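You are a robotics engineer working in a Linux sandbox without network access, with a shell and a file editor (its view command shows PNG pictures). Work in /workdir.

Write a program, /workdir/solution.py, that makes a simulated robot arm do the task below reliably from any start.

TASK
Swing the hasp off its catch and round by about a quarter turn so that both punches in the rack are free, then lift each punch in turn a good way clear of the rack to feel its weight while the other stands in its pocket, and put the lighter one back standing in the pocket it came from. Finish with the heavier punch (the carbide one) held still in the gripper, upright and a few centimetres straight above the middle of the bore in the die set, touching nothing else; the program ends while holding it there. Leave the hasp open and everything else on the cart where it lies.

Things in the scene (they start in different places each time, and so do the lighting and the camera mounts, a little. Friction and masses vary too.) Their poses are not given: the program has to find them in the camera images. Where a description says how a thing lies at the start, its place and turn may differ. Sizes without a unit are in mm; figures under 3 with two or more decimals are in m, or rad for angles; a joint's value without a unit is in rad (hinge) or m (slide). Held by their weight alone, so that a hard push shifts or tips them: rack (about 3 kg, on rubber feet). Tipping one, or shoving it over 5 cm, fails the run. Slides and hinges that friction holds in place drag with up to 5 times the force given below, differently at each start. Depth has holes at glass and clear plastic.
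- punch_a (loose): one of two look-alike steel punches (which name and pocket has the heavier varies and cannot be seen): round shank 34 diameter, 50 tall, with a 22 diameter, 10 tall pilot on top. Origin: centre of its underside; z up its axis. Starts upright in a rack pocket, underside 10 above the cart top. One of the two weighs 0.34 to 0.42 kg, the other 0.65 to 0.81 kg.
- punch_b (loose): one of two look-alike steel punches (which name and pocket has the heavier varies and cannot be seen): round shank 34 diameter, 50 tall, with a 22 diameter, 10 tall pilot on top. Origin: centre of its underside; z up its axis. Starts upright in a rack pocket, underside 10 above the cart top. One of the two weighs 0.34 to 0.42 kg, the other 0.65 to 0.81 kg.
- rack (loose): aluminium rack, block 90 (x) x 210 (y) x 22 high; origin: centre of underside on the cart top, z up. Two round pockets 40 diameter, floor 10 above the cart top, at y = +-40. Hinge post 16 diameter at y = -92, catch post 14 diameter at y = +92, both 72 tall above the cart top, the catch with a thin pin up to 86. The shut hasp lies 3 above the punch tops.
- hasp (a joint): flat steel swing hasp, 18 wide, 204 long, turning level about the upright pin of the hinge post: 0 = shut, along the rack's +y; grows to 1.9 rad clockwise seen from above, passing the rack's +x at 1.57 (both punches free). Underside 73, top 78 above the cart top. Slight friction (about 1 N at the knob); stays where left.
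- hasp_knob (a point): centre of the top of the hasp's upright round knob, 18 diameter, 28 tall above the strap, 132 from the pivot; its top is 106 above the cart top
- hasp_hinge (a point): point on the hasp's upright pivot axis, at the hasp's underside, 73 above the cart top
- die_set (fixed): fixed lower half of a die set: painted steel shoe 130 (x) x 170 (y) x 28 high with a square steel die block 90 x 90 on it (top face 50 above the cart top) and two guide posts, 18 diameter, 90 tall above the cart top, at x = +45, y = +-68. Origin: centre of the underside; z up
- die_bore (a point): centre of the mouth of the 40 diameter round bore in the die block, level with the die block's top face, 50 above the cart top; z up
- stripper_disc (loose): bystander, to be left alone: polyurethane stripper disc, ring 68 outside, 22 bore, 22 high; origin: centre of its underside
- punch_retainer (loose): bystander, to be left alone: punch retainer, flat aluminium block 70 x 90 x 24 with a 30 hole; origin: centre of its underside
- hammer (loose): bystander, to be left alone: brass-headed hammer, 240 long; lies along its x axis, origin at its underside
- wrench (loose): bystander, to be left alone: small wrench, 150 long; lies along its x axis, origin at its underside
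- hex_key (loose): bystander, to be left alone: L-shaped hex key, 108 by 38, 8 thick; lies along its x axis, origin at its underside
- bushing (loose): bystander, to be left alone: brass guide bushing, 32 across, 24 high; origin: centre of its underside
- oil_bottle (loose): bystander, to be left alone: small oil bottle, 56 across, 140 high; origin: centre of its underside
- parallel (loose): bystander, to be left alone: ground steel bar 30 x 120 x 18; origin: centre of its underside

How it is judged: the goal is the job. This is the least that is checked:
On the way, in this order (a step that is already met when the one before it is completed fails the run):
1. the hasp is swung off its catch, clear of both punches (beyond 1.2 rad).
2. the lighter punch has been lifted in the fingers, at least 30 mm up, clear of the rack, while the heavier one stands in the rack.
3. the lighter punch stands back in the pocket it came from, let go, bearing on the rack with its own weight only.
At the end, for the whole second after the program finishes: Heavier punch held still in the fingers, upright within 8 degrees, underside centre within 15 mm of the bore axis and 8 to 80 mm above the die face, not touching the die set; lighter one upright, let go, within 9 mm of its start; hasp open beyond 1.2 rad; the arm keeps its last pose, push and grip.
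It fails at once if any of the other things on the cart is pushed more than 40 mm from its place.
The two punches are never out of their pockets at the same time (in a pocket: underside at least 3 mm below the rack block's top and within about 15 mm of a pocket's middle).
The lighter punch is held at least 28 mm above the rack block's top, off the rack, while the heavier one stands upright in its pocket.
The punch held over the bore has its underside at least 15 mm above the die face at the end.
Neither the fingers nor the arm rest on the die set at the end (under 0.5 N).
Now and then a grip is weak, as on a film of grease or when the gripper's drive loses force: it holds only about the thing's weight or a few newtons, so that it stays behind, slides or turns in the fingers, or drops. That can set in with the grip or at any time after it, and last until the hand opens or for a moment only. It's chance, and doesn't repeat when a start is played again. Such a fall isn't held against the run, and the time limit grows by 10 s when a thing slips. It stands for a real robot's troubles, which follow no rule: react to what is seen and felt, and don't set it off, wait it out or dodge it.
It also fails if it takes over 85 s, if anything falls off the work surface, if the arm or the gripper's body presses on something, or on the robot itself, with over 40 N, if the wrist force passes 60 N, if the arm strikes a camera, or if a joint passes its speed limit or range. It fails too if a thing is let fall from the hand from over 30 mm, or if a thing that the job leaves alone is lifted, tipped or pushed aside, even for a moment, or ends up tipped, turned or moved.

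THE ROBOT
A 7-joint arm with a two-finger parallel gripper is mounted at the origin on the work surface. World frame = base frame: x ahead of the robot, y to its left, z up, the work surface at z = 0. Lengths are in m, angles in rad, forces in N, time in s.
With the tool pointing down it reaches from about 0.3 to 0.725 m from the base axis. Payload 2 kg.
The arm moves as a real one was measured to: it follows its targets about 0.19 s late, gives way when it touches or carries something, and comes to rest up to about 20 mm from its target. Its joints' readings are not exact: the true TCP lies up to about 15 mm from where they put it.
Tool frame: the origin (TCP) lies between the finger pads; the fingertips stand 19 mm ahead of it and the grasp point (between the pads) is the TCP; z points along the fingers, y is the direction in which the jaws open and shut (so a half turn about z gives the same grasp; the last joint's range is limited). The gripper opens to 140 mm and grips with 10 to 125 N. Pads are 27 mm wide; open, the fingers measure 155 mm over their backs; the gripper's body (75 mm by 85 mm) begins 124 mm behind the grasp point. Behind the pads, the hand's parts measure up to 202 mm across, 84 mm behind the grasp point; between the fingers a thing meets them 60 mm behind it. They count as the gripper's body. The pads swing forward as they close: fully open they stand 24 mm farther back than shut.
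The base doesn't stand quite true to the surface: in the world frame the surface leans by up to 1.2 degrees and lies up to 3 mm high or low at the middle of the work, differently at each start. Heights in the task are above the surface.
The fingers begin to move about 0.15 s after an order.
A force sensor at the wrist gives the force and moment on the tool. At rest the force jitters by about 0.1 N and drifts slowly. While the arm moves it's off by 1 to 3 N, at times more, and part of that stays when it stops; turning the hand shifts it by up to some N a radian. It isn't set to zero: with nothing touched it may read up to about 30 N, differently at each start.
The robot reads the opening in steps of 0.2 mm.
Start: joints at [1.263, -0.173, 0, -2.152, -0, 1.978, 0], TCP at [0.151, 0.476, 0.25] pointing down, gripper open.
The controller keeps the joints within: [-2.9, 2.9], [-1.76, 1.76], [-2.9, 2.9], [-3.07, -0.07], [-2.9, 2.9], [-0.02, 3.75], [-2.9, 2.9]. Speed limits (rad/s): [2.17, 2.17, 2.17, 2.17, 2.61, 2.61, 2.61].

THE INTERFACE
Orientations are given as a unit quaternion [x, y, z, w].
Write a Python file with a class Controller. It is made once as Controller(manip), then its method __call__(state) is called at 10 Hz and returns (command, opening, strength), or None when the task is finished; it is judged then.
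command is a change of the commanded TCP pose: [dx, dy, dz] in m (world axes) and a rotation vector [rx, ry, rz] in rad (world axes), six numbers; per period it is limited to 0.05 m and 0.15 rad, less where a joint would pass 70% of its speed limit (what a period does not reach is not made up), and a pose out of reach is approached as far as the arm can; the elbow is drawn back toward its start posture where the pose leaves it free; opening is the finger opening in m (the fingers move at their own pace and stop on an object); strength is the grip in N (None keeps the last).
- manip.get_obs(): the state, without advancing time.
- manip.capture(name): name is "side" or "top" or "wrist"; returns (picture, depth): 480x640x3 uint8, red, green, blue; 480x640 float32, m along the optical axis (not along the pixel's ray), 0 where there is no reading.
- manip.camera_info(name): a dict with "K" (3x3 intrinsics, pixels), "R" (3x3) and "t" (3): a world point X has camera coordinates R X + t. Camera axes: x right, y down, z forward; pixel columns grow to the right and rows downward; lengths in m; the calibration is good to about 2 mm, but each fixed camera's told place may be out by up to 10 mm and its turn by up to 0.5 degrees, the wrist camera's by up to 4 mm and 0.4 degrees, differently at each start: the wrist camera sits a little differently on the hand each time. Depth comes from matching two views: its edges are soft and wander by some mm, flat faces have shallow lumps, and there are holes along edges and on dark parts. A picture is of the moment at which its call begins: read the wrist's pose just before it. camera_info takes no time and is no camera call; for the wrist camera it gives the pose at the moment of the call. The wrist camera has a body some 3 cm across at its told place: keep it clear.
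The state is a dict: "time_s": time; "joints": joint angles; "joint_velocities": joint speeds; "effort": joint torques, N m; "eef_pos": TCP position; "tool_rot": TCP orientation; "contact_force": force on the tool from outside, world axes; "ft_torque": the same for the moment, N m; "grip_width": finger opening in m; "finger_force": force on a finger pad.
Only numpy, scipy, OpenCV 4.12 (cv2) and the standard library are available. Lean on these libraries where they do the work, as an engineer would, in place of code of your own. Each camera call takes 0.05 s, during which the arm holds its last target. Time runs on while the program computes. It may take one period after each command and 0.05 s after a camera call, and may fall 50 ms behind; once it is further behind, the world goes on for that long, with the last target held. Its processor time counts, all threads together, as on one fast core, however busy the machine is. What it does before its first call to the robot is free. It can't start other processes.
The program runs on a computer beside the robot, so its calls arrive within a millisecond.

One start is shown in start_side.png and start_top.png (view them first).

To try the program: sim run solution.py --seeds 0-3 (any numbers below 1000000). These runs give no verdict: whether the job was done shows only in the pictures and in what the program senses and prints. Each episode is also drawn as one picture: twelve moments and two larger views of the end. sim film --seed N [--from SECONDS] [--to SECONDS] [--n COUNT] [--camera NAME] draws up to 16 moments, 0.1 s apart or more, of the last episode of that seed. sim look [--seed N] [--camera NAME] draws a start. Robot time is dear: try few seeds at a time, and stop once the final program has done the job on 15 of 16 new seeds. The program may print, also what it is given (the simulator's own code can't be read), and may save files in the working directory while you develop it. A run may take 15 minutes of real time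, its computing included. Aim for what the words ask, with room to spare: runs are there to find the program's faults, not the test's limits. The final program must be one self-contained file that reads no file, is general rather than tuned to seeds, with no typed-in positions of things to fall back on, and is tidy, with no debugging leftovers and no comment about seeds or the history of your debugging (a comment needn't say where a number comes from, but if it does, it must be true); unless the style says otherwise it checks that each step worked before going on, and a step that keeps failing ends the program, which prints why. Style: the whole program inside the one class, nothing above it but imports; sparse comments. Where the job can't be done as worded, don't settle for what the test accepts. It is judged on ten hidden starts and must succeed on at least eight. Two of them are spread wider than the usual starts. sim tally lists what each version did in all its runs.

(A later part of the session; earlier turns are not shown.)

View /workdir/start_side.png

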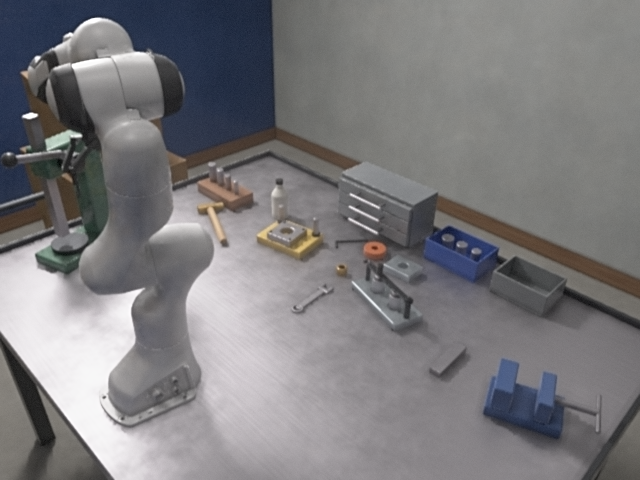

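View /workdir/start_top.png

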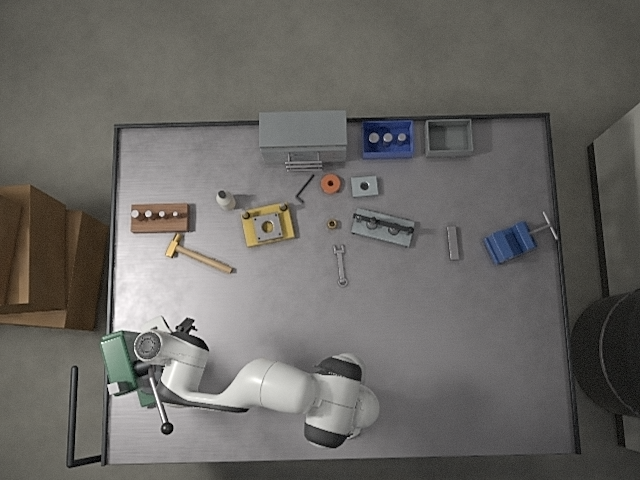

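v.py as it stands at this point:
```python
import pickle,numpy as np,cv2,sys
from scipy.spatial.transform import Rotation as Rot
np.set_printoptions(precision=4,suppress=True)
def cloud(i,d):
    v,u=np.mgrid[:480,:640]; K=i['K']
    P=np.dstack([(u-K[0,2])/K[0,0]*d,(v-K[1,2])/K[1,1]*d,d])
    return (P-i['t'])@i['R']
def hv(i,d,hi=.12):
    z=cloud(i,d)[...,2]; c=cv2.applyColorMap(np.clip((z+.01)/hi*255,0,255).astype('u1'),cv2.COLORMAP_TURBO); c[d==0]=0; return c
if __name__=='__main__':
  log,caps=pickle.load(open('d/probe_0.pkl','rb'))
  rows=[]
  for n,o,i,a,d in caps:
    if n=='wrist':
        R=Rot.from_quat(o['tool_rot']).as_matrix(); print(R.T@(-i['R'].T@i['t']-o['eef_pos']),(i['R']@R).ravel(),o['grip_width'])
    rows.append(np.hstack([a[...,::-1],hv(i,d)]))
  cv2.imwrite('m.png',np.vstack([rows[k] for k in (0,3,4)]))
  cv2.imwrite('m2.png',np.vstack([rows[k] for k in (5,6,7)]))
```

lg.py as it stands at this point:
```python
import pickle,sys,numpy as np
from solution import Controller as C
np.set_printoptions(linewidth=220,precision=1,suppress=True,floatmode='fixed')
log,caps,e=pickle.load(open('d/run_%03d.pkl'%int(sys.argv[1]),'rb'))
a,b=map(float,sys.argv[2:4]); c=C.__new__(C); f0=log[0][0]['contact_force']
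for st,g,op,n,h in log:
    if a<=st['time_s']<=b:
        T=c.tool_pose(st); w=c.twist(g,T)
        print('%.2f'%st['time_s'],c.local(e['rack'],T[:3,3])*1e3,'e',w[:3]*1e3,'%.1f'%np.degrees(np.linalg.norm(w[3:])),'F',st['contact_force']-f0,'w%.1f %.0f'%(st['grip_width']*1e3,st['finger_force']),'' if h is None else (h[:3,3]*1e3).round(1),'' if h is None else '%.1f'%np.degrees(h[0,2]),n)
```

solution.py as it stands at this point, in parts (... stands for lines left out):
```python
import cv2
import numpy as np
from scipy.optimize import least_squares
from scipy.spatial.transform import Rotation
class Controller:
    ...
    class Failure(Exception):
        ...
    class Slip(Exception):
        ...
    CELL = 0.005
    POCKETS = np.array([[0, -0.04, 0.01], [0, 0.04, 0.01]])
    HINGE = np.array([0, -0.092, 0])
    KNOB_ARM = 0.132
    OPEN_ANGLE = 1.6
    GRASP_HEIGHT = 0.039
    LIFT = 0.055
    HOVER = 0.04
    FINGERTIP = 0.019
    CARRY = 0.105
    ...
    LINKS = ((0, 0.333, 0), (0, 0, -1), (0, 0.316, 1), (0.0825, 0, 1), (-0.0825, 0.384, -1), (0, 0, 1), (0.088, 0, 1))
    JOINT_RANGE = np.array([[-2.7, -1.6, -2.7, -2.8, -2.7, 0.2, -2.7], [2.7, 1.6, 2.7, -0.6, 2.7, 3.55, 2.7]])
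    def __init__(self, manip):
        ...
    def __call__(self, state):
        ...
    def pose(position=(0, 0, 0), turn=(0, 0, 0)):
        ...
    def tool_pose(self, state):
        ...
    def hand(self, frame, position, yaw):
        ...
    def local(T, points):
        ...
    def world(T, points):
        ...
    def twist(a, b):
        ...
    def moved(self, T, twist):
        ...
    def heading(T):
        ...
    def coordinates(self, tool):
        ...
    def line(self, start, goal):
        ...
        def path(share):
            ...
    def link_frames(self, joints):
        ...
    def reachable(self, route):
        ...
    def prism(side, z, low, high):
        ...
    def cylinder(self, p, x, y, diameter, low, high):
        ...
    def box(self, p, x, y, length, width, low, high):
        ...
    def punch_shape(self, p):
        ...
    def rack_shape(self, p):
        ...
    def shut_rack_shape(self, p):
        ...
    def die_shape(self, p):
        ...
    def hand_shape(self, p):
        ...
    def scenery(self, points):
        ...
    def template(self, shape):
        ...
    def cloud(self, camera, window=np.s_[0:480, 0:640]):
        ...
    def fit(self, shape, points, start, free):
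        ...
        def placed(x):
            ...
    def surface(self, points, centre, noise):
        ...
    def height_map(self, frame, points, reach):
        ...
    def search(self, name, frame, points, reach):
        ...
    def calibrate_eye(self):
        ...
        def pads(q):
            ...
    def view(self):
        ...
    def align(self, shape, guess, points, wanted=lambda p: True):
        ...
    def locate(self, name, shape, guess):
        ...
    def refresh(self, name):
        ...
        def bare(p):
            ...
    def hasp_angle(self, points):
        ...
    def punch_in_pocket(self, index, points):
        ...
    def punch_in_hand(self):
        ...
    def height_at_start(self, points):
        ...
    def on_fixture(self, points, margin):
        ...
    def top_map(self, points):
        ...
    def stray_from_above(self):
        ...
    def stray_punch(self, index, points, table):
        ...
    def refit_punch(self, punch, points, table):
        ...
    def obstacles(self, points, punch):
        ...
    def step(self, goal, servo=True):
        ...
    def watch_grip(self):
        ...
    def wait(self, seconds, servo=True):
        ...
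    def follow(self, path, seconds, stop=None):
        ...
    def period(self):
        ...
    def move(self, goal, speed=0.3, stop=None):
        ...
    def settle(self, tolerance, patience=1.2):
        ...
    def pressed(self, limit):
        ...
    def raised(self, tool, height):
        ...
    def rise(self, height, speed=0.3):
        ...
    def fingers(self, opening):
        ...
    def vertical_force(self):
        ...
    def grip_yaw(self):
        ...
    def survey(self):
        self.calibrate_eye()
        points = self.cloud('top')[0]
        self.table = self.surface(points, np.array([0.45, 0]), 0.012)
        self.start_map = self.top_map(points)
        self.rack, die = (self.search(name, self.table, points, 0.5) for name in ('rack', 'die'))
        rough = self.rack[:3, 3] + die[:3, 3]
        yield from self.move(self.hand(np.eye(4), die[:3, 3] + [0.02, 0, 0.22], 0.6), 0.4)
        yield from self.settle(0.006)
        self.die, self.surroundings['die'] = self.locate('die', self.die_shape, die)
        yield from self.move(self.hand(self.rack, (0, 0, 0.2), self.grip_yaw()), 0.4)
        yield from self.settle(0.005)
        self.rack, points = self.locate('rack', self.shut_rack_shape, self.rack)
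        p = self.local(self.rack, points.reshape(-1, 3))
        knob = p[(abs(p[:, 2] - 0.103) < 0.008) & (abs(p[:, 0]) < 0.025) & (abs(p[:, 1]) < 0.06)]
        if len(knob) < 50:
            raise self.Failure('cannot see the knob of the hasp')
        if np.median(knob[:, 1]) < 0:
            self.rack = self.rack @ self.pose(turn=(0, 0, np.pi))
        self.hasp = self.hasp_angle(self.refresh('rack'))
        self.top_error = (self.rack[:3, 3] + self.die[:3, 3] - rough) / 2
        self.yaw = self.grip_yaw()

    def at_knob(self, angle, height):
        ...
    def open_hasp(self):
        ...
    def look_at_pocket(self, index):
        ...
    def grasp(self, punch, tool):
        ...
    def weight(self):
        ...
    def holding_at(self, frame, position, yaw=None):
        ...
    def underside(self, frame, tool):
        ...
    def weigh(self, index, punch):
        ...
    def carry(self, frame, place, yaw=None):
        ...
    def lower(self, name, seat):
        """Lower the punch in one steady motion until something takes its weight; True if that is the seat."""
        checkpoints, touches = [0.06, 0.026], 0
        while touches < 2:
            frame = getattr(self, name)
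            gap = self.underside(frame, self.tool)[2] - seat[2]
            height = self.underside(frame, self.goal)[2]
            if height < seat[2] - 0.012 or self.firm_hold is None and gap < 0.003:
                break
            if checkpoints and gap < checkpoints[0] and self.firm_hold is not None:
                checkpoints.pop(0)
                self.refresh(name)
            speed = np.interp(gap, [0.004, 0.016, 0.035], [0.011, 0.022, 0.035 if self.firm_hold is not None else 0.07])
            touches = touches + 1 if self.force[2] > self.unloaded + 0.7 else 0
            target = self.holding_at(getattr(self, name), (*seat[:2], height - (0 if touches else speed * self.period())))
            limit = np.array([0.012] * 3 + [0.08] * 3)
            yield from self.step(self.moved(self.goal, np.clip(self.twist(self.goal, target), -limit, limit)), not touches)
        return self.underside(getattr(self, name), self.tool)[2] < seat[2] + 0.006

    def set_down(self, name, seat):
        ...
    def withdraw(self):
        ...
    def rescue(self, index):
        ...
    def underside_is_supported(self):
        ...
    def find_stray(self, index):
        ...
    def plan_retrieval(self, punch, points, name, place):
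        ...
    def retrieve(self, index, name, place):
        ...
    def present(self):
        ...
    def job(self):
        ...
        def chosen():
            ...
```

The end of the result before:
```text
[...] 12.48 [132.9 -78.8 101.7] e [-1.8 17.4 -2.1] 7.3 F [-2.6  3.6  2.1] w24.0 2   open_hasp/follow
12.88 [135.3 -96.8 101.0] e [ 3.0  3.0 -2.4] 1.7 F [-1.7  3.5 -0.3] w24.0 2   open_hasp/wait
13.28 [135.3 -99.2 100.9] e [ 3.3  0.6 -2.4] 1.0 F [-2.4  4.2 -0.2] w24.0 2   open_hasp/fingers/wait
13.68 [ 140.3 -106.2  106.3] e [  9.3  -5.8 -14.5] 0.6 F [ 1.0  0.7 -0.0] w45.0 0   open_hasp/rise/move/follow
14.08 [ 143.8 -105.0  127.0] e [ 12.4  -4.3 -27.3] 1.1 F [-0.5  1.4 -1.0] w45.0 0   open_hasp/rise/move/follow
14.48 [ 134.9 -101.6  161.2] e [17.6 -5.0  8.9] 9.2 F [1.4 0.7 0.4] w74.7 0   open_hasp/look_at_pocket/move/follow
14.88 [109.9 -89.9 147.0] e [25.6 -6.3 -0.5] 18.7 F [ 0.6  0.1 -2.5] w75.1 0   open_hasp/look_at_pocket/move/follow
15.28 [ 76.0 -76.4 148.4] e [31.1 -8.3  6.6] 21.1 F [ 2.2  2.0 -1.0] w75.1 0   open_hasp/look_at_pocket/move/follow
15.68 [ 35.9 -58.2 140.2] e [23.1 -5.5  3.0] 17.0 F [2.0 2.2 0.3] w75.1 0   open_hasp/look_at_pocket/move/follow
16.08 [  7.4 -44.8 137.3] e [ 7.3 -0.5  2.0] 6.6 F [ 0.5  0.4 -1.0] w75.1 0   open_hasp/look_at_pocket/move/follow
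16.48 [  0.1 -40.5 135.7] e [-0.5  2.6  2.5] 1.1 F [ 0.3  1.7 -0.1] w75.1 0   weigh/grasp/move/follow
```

```bash
cd /workdir; python3 - <<'E'
s=open('solution.py').read()
s=s.replace("        self.yaw = self.grip_yaw()\n","        self.yaw = np.copysign(np.pi / 2, np.sin(self.heading(self.goal) - self.heading(self.rack)))\n")
s=s.replace("self.force[2] > self.unloaded + 0.7 else 0","self.force[2] > self.unloaded + (0.7 if gap > 0.002 else -1.8) else 0")
s=s.replace("[0.06, 0.026], 0","[0.06, 0.03, 0.019], 0")
open('solution.py','w').write(s)
E
cat > inj_tail.py <<'E'

Dev=Controller
class Controller(Dev):
    fired=None; mode=None
    def __call__(s,st):
        r=super().__call__(st)
        if r is None: return r
        if s.mode is None: s.mode=MODES[int(abs(st['contact_force'][0])*1000)%len(MODES)]; print('mode',s.mode)
        n=s.log[-1][3]; c,o,f=r
        if s.fired is None and s.held is not None:
            d=np.linalg.norm(s.underside(s.die,s.tool)[:2]); z=s.underside(s.rack,s.tool)
            if (s.mode=='transit' and n.startswith('carry') and np.hypot(*z[:2])>.15) or (s.mode=='die' and 'present' in n and d<.012) or (s.mode=='rim' and 'lower' in n and z[2]<.058) or (s.mode=='start' and n.startswith('carry') and z[2]>.1):
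                s.fired=s.now; print('INJECT',s.now,z)
        if s.fired is not None and s.now<s.fired+.35: o=.042
        return c,o,f
E
(cat solution.py dev_tail.py inj_tail.py; echo "MODES=['transit']") > inj.py; sim run inj.py --seeds 9-10
```

```text
seed 9: ran (53.73 s, 0.58 s of it while the program computed)
  peaks (forces smoothed over 0.04 s; joint_speed as a share of its limit): {'wrist_N': 8.14, 'joint_speed': 0.7}
  printed:
    mode transit
      7.1 hasp 0.046
      16.1 hasp 1.586
      16.1 pocket 0 [ 0.1 -0.1  0.2]  16.1 pocket 1 [-0.   0.   0.2] rack [413.1 287.    3.3] 23.0
    Punch 0 weighs 4.4 N
      24.4 lowered True [2.3 0.1 0.1]
      26.5 pocket 0 [ 2.3 -0.5  0.3]  26.5 pocket 1 [ 0.3 -0.   0.2] rack [414.3 289.3   4.9] 23.0
    Punch 1 weighs 6.7 N
    INJECT 33.0333 [-0.04068023 -0.17214334  0.09725275]
    At 33.3 s: the punch slid in the fingers
      33.5 hand None
      33.6 hand None
      33.8 hand None
    At 33.9 s: the punch fell out of the fingers
      37.3 stray (array([487., -27.,  22.]), array([-0.3 ,  0.95, -0.02])) 0.16
      plan lean 36 tilt 55 yaw 260 0.13
      DONE [ 0.1  1.6 91.7] [ 0.  -0.5]
    d/run_015.pkl end 52.4
seed 10: ran (37.5 s, 0.6 s of it while the program computed)
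  peaks (forces smoothed over 0.04 s; joint_speed as a share of its limit): {'wrist_N': 8.17, 'joint_speed': 0.59}
  printed:
    mode transit
      6.4 hasp 0.041
      15.3 hasp 1.611
      15.3 pocket 0 [-0.1  0.5  0.3]  15.3 pocket 1 [-0.1  0.4  0.4] rack [ 5.749e+02 -3.318e+02 -4.000e-01] -2.1
    Punch 0 weighs 4.3 N
      22.9 lowered True [ 2.2 -1.1  0.4]
      25.8 pocket 0 [ 2.8 -2.5  0.3]  25.8 pocket 1 [ 0.1 -0.1  0.3] rack [ 577.3 -330.7    1.6] -2.1
    Punch 1 weighs 6.7 N
    INJECT 32.0083 [-0.02366004  0.17537453  0.11284821]
    At 32.3 s: the punch slid in the fingers
      32.5 hand None
      32.6 hand None
      32.8 hand None
    At 32.9 s: the punch fell out of the fingers
      35.8 stray (array([631.,   4.,  17.]), array([-0.9 , -0.44,  0.01])) 0.31
    Stopped at 35.8 s: the fallen punch lies where the hand cannot take it
    d/run_014.pkl end 35.8
seed 9 drawn, picture: /workdir/pics/film_16_9.png
seed 10 drawn, picture: /workdir/pics/film_16_10.png
2 run
```

```bash
cd /workdir; sim film --seed 9 --from 37 --to 53.5 --n 16 --camera side;  python3 - <<'E'
from v import *
ims=[]
log,caps,e=pickle.load(open('d/run_014.pkl','rb')); ims.append(caps[-1][3])
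log,caps,e=pickle.load(open('d/run_015.pkl','rb')); print([round(c[1]['time_s'],1) for c in caps[-8:]]); ims+= [c[3] for c in caps if c[1]['time_s']>37][:2]+[caps[-1][3]]
cv2.imwrite('m.png',np.vstack([np.hstack(ims[:2]),np.hstack(ims[2:])])[...,::-1])
E
python3 lg.py 15 32.8 53 | awk 'NR%2'; ls -t pics | head -1
```

View /workdir/m.png

View /workdir/pics/film_16_9.png

```text
picture: /workdir/pics/part_0_9.png
[33.5, 33.6, 33.8, 37.3, 40.5, 43.1, 50.5, 50.5]
32.88 [ -28.2 -125.3  134.7] e [-23.1 117.3  -2.2] 1.5 F [ 1.7 -1.3 -7.2] w31.8 40 [ 1.7 -0.0 38.9] 0.2 carry/move/follow
33.18 [ -51.8 -221.6  136.8] e [-28.9 118.4  -1.1] 1.2 F [ 0.4 -1.4 -8.3] w31.8 40 [ 1.5 -0.0 38.9] 0.6 carry/move/follow
33.48 [ -70.6 -314.1  146.4] e [ 11.1 -45.0  -1.2] 1.1 F [-0.3 -6.1  0.2] w41.9 0 [ 2.3 -0.0 76.3] -1.4 rescue/set_down/carry/rise/move/follow
33.78 [ -64.9 -293.5  152.4] e [  8.4 -24.1 -16.8] 1.3 F [0.2 0.9 0.4] w19.7 0 [ 0.0  0.0 72.0] 0.0 rescue/set_down/carry/rise/move/follow
34.03 [ -63.3 -282.9  165.1] e [-0.6  1.6  5.8] 0.2 F [-0.6  1.2  0.2] w0.0 0   rescue/withdraw/fingers/wait
34.23 [ -66.3 -290.8  166.7] e [-0.3 -6.8  7.6] 0.4 F [-0.1 -0.6 -0.4] w9.9 0   rescue/withdraw/fingers/wait
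34.43 [ -68.9 -296.6  166.6] e [ -0.4 -13.1   7.5] 0.5 F [-0.4 -0.3 -0.2] w54.6 0   rescue/withdraw/fingers/wait
34.63 [ -68.6 -296.3  166.8] e [ -1.0 -12.7   7.1] 1.9 F [-0.1  0.2 -0.1] w55.0 0   retrieve/find_stray/move/follow
34.83 [ -68.8 -293.3  164.6] e [ -4.4 -10.1   3.3] 7.6 F [-0.0 -0.5 -0.1] w89.9 0   retrieve/find_stray/move/follow
35.03 [ -67.0 -288.1  161.3] e [-7.8 -4.6 -2.5] 12.8 F [-0.4 -0.5 -0.7] w138.6 0   retrieve/find_stray/move/follow
35.23 [ -63.9 -284.6  160.1] e [-10.4  -0.2  -6.8] 16.6 F [-0.3  0.3 -0.8] w140.0 0   retrieve/find_stray/move/follow
35.43 [ -57.7 -287.4  163.8] e [-8.0 -0.1 -6.6] 19.1 F [-0.5  0.3 -0.5] w140.0 0   retrieve/find_stray/move/follow
35.63 [ -49.7 -291.5  168.1] e [-3.9 -0.7 -5.8] 20.6 F [-0.9 -0.8 -0.2] w140.0 0   retrieve/find_stray/move/follow
35.83 [ -44.4 -293.2  170.9] e [-3.2 -0.1 -6.8] 21.1 F [-0.5  0.7 -0.1] w140.0 0   retrieve/find_stray/move/follow
36.03 [ -42.0 -294.0  174.8] e [-5.4  0.2 -6.4] 20.5 F [-0.8  0.1 -0.3] w140.0 0   retrieve/find_stray/move/follow
36.23 [ -39.0 -295.9  179.7] e [-6.1 -0.3 -4.7] 18.8 F [-0.4 -0.1  0.5] w140.0 0   retrieve/find_stray/move/follow
36.43 [ -35.3 -297.7  183.2] e [-5.4 -0.4 -3.9] 16.1 F [-0.1 -1.3 -0.1] w140.0 0   retrieve/find_stray/move/follow
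36.63 [ -31.7 -299.0  185.4] e [-4.1 -0.2 -3.5] 12.3 F [-0.8 -1.1 -1.3] w140.0 0   retrieve/find_stray/move/follow
36.83 [ -28.8 -300.2  187.5] e [-2.1 -0.1 -2.4] 7.5 F [ 0.0 -0.7 -0.1] w140.0 0   retrieve/find_stray/move/follow
37.03 [ -27.0 -301.0  189.1] e [-0.3 -0.2 -0.8] 2.7 F [-0.2 -0.3 -0.3] w140.0 0   retrieve/find_stray/settle
37.23 [ -26.5 -301.2  189.6] e [ 0.3 -0.1 -0.2] 1.2 F [-0.6 -0.4 -0.1] w140.0 0   retrieve/find_stray/settle
37.73 [ -26.6 -301.0  189.6] e [ 1.7 -1.7  1.5] 2.9 F [-0.4 -0.2 -0.2] w140.0 0   retrieve/move/follow
37.92 [ -25.6 -298.6  189.7] e [ 5.8 -3.6  6.3] 9.0 F [-0.6 -0.8 -0.8] w105.1 0   retrieve/move/follow
38.12 [ -25.0 -292.3  187.9] e [ 9.7 -4.2 11.4] 14.8 F [-0.3 -0.9  0.4] w75.1 0   retrieve/move/follow
38.33 [ -28.3 -287.0  178.6] e [11.8 -8.5 10.1] 18.7 F [ 1.0 -0.3  0.3] w75.1 0   retrieve/move/follow
38.52 [ -32.5 -278.5  169.0] e [ 12.0 -10.5   8.9] 20.3 F [-1.3 -1.4  0.1] w75.1 0   retrieve/move/follow
38.73 [ -38.0 -266.5  163.3] e [ 9.2 -9.5 11.0] 19.9 F [-0.5 -1.0 -0.7] w75.1 0   retrieve/move/follow
38.92 [ -42.1 -255.6  157.3] e [ 7.1 -7.4 11.6] 17.2 F [-0.7 -0.8 -0.2] w75.1 0   retrieve/move/follow
39.12 [ -45.7 -249.3  151.3] e [ 5.2 -7.5 10.1] 12.5 F [ 0.3  0.8 -0.4] w75.1 0   retrieve/move/follow
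39.33 [ -49.3 -245.5  144.8] e [ 1.8 -6.8  4.9] 5.9 F [-1.0  0.2 -1.0] w75.1 0   retrieve/move/follow
39.52 [ -51.0 -240.2  138.1] e [-2.0 -2.5 16.1] 1.4 F [-1.3  0.3 -1.4] w75.1 0   retrieve/move/follow
39.73 [ -50.7 -238.6  132.5] e [-2.6 -0.5 39.9] 0.5 F [-0.7  0.9 -0.1] w75.1 0   retrieve/move/follow
39.92 [ -51.6 -242.1  114.3] e [-2.0 -4.3 29.8] 1.0 F [-0.4 -0.5  0.4] w75.1 0   retrieve/move/follow
40.12 [ -53.0 -240.7   87.5] e [-3.5 -3.9  3.0] 1.0 F [-0.6 -0.2 -0.6] w75.1 0   retrieve/settle
40.33 [ -51.2 -238.0   79.3] e [-2.9 -0.9 -5.2] 1.0 F [-1.2 -0.3 -0.4] w75.1 0   retrieve/settle
40.52 [ -44.6 -237.6   83.2] e [2.4 3.3 0.8] 0.8 F [-0.6  0.1 -0.6] w75.1 0   retrieve/grasp/move/follow
40.77 [ -43.9 -238.7   83.9] e [-0.2  9.8 16.0] 1.2 F [-0.4  0.2 -0.6] w65.1 0   retrieve/grasp/move/follow
40.98 [ -44.5 -244.2   80.2] e [-3.9 14.8 32.8] 1.6 F [-1.0 -0.3 -0.1] w55.0 0   retrieve/grasp/move/follow
41.17 [ -46.0 -255.5   62.0] e [-5.3 12.3 32.2] 1.5 F [-0.8 -0.3  1.1] w55.0 0   retrieve/grasp/move/follow
41.38 [ -48.5 -265.9   37.0] e [-4.8  4.4 13.5] 1.2 F [-0.3 -0.1 -1.0] w55.0 0   retrieve/grasp/move/follow
41.58 [ -51.3 -269.9   21.1] e [-5.7 -0.6 -2.4] 1.0 F [-0.3 -0.5 -0.6] w55.0 0   retrieve/grasp/settle
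41.77 [ -48.3 -269.6   21.2] e [-3.1  0.8 -2.3] 0.9 F [-1.0  0.1 -0.3] w55.0 0   retrieve/grasp/settle
41.98 [ -43.6 -270.2   23.9] e [1.5 2.2 0.5] 0.9 F [-0.5 -0.3 -0.2] w55.0 0   retrieve/grasp/settle
42.17 [ -43.9 -272.1   24.3] e [1.9 0.3 0.9] 1.2 F [-1.5 -0.3 -0.1] w55.0 0   retrieve/grasp/settle
42.38 [ -43.8 -272.7   24.4] e [ 2.3 -0.2  1.0] 1.2 F [-0.6 -0.1 -0.3] w55.0 0   retrieve/grasp/vertical_force/wait
42.58 [ -43.4 -272.6   24.6] e [2.6 0.1 1.2] 1.2 F [-0.9 -0.1 -0.1] w55.0 0   retrieve/grasp/vertical_force/wait
42.77 [ -43.0 -272.8   24.7] e [3.0 0.0 1.3] 1.3 F [-0.8 -0.2 -0.4] w55.0 0   retrieve/grasp/fingers/wait
42.98 [ -42.8 -272.8   24.7] e [3.2 0.1 1.2] 1.3 F [-1.0  0.5  2.1] w31.2 40   retrieve/grasp/fingers/wait
43.23 [ -42.7 -272.8   24.7] e [ 3.3  0.0 -4.7] 1.4 F [-1.2  0.1 -1.0] w31.2 40 [23.3 -0.0 33.6] -46.3 retrieve/grasp/move/follow
43.52 [ -42.7 -272.8   24.7] e [  3.4  -0.1 -10.7] 1.4 F [-1.3 -0.0 -1.4] w31.2 40 [23.3 -0.0 33.8] -46.2 retrieve/grasp/move/follow
43.83 [ -43.1 -272.3   24.8] e [  2.8   0.3 -10.6] 1.4 F [-0.0 -0.5 -4.6] w31.2 39 [23.4 -0.0 33.6] -46.4 retrieve/grasp/wait
44.12 [ -46.2 -269.2   25.7] e [ -1.1   1.7 -29.2] 1.2 F [-0.7 -0.4 -7.3] w31.2 39 [23.1 -0.0 33.8] -46.1 retrieve/rise/move/follow
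44.42 [ -43.6 -266.8   37.5] e [  0.6   4.3 -59.4] 1.0 F [-0.7 -0.3 -7.2] w31.2 39 [23.2 -0.0 33.9] -46.1 retrieve/rise/move/follow
44.73 [ -41.3 -271.2   81.6] e [  4.5   1.3 -54.9] 1.1 F [ 0.0 -0.8 -7.7] w31.2 39 [23.2 -0.0 33.8] -46.1 retrieve/rise/move/follow
45.02 [ -45.7 -273.4  131.0] e [  0.9  -2.0 -19.0] 1.1 F [-0.3 -0.5 -6.5] w31.2 39 [23.2 -0.0 33.8] -46.1 retrieve/rise/move/follow
45.33 [ -48.8 -272.4  151.2] e [-2.4 -1.9  1.2] 1.2 F [-0.7 -0.4 -6.2] w31.2 39 [22.9 -0.0 34.1] -45.9 retrieve/weight/settle
45.62 [ -48.9 -271.5  151.1] e [-2.9 -1.1  1.1] 1.2 F [-0.6 -0.3 -7.1] w31.2 39 [23.0 -0.0 33.9] -45.9 retrieve/weight/vertical_force/wait
45.92 [ -48.8 -270.6  151.0] e [-3.1 -0.2  1.0] 1.2 F [-0.7 -0.4 -7.1] w31.2 39 [23.1 -0.0 33.9] -46.1 retrieve/weight/vertical_force/wait
46.23 [ -48.7 -269.9  151.0] e [-4.7  7.1  1.2] 2.1 F [-0.6 -0.1 -7.0] w31.2 39 [23.0 -0.0 34.0] -45.9 retrieve/carry/move/follow
46.52 [ -52.4 -272.5  148.3] e [-10.8  21.2  -0.7] 8.2 F [-1.1  0.8 -7.2] w31.2 39 [23.2 -0.0 33.9] -46.1 retrieve/carry/move/follow
46.83 [ -51.7 -292.2  146.0] e [-7.8 29.6 -1.6] 12.7 F [-0.3  0.0 -8.0] w31.2 39 [23.1 -0.0 34.0] -46.0 retrieve/carry/move/follow
47.12 [ -56.8 -320.1  148.5] e [-8.2 33.6  2.7] 15.5 F [ 0.2 -1.2 -6.2] w31.2 39 [23.1 -0.0 34.0] -46.0 retrieve/carry/move/follow
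47.42 [ -69.2 -344.0  146.9] e [-17.3  40.9   2.9] 16.5 F [-1.2 -1.1 -7.1] w31.2 39 [23.1 -0.0 33.9] -46.0 retrieve/carry/move/follow
47.73 [ -73.7 -375.5  149.1] e [-16.2  43.9   7.0] 16.5 F [-0.3 -0.3 -7.4] w31.2 39 [23.4 -0.0 33.7] -46.4 retrieve/carry/move/follow
48.02 [ -78.5 -411.8  146.1] e [-12.6  38.7   5.8] 15.7 F [-0.6 -0.2 -5.4] w31.2 39 [23.6 -0.0 33.7] -46.3 retrieve/carry/move/follow
48.33 [ -77.9 -448.4  140.6] e [-2.7 28.9  1.9] 14.1 F [-0.6 -0.2 -8.0] w31.2 39 [23.4 -0.0 33.7] -46.2 retrieve/carry/move/follow
48.62 [ -79.8 -475.0  131.9] e [ 3.1 18.1 -5.7] 10.1 F [ 0.0 -0.7 -6.9] w31.2 39 [23.5 -0.0 33.8] -46.2 retrieve/carry/move/follow
48.92 [ -85.0 -491.3  128.8] e [ 4.1  3.9 -8.4] 4.2 F [-0.9 -0.8 -7.7] w31.2 39 [23.5 -0.0 33.7] -46.2 retrieve/carry/move/follow
49.23 [ -85.2 -498.9  133.0] e [ 6.8 -3.1 -4.1] 2.1 F [-1.6 -1.2 -7.4] w31.2 39 [23.6 -0.0 33.7] -46.4 retrieve/carry/settle
49.52 [ -81.3 -496.5  137.7] e [9.5 0.8 0.6] 1.7 F [-1.0  0.2 -7.0] w31.2 39 [23.6 -0.0 33.7] -46.3 retrieve/carry/settle
49.83 [ -87.5 -495.1  135.9] e [ 3.2 -0.4 -1.3] 0.9 F [-0.4 -0.5 -7.3] w31.2 39 [23.5 -0.0 33.7] -46.3 retrieve/vertical_force/wait
50.12 [ -91.1 -494.5  137.5] e [-0.4 -1.3  0.4] 0.8 F [-0.8 -0.4 -7.3] w31.2 39 [23.5 -0.0 33.7] -46.4 retrieve/vertical_force/wait
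50.42 [ -91.8 -492.4  140.1] e [0.1 1.4 4.2] 1.2 F [-0.7 -0.1 -7.0] w31.2 39 [23.6 -0.0 33.7] -46.3 present/present/move/follow
50.88 [ -92.8 -493.3  139.4] e [10.8  5.7 11.5] 1.5 F [-1.0  0.1 -7.3] w31.2 39 [23.6 -0.0 33.6] -46.4 present/present/move/follow
51.18 [-101.4 -496.5  132.5] e [16.5  5.3 13.4] 1.2 F [-0.2 -0.3 -6.7] w31.2 39 [23.6 -0.0 33.7] -46.4 present/present/move/follow
51.48 [-115.4 -497.3  119.8] e [7.7 0.6 3.1] 0.7 F [-1.0  0.0 -7.5] w31.2 39 [23.6 -0.0 33.7] -46.3 present/present/move/follow
51.78 [-121.1 -495.4  115.8] e [ 1.7  0.1 -0.9] 1.0 F [-1.2 -0.0 -7.4] w31.2 39 [23.5 -0.0 33.7] -46.3 present/present/settle
52.08 [-121.5 -493.9  118.6] e [0.7 1.3 1.8] 0.7 F [-0.8 -0.6 -7.1] w31.2 39 [23.5 -0.0 33.9] -46.3 present/present/wait
52.38 [-122.4 -493.7  118.4] e [-0.2  1.2  1.6] 0.7 F [-0.7 -0.4 -7.0] w31.2 39 [23.7 -0.0 33.7] -46.4 
part_0_9.png
```

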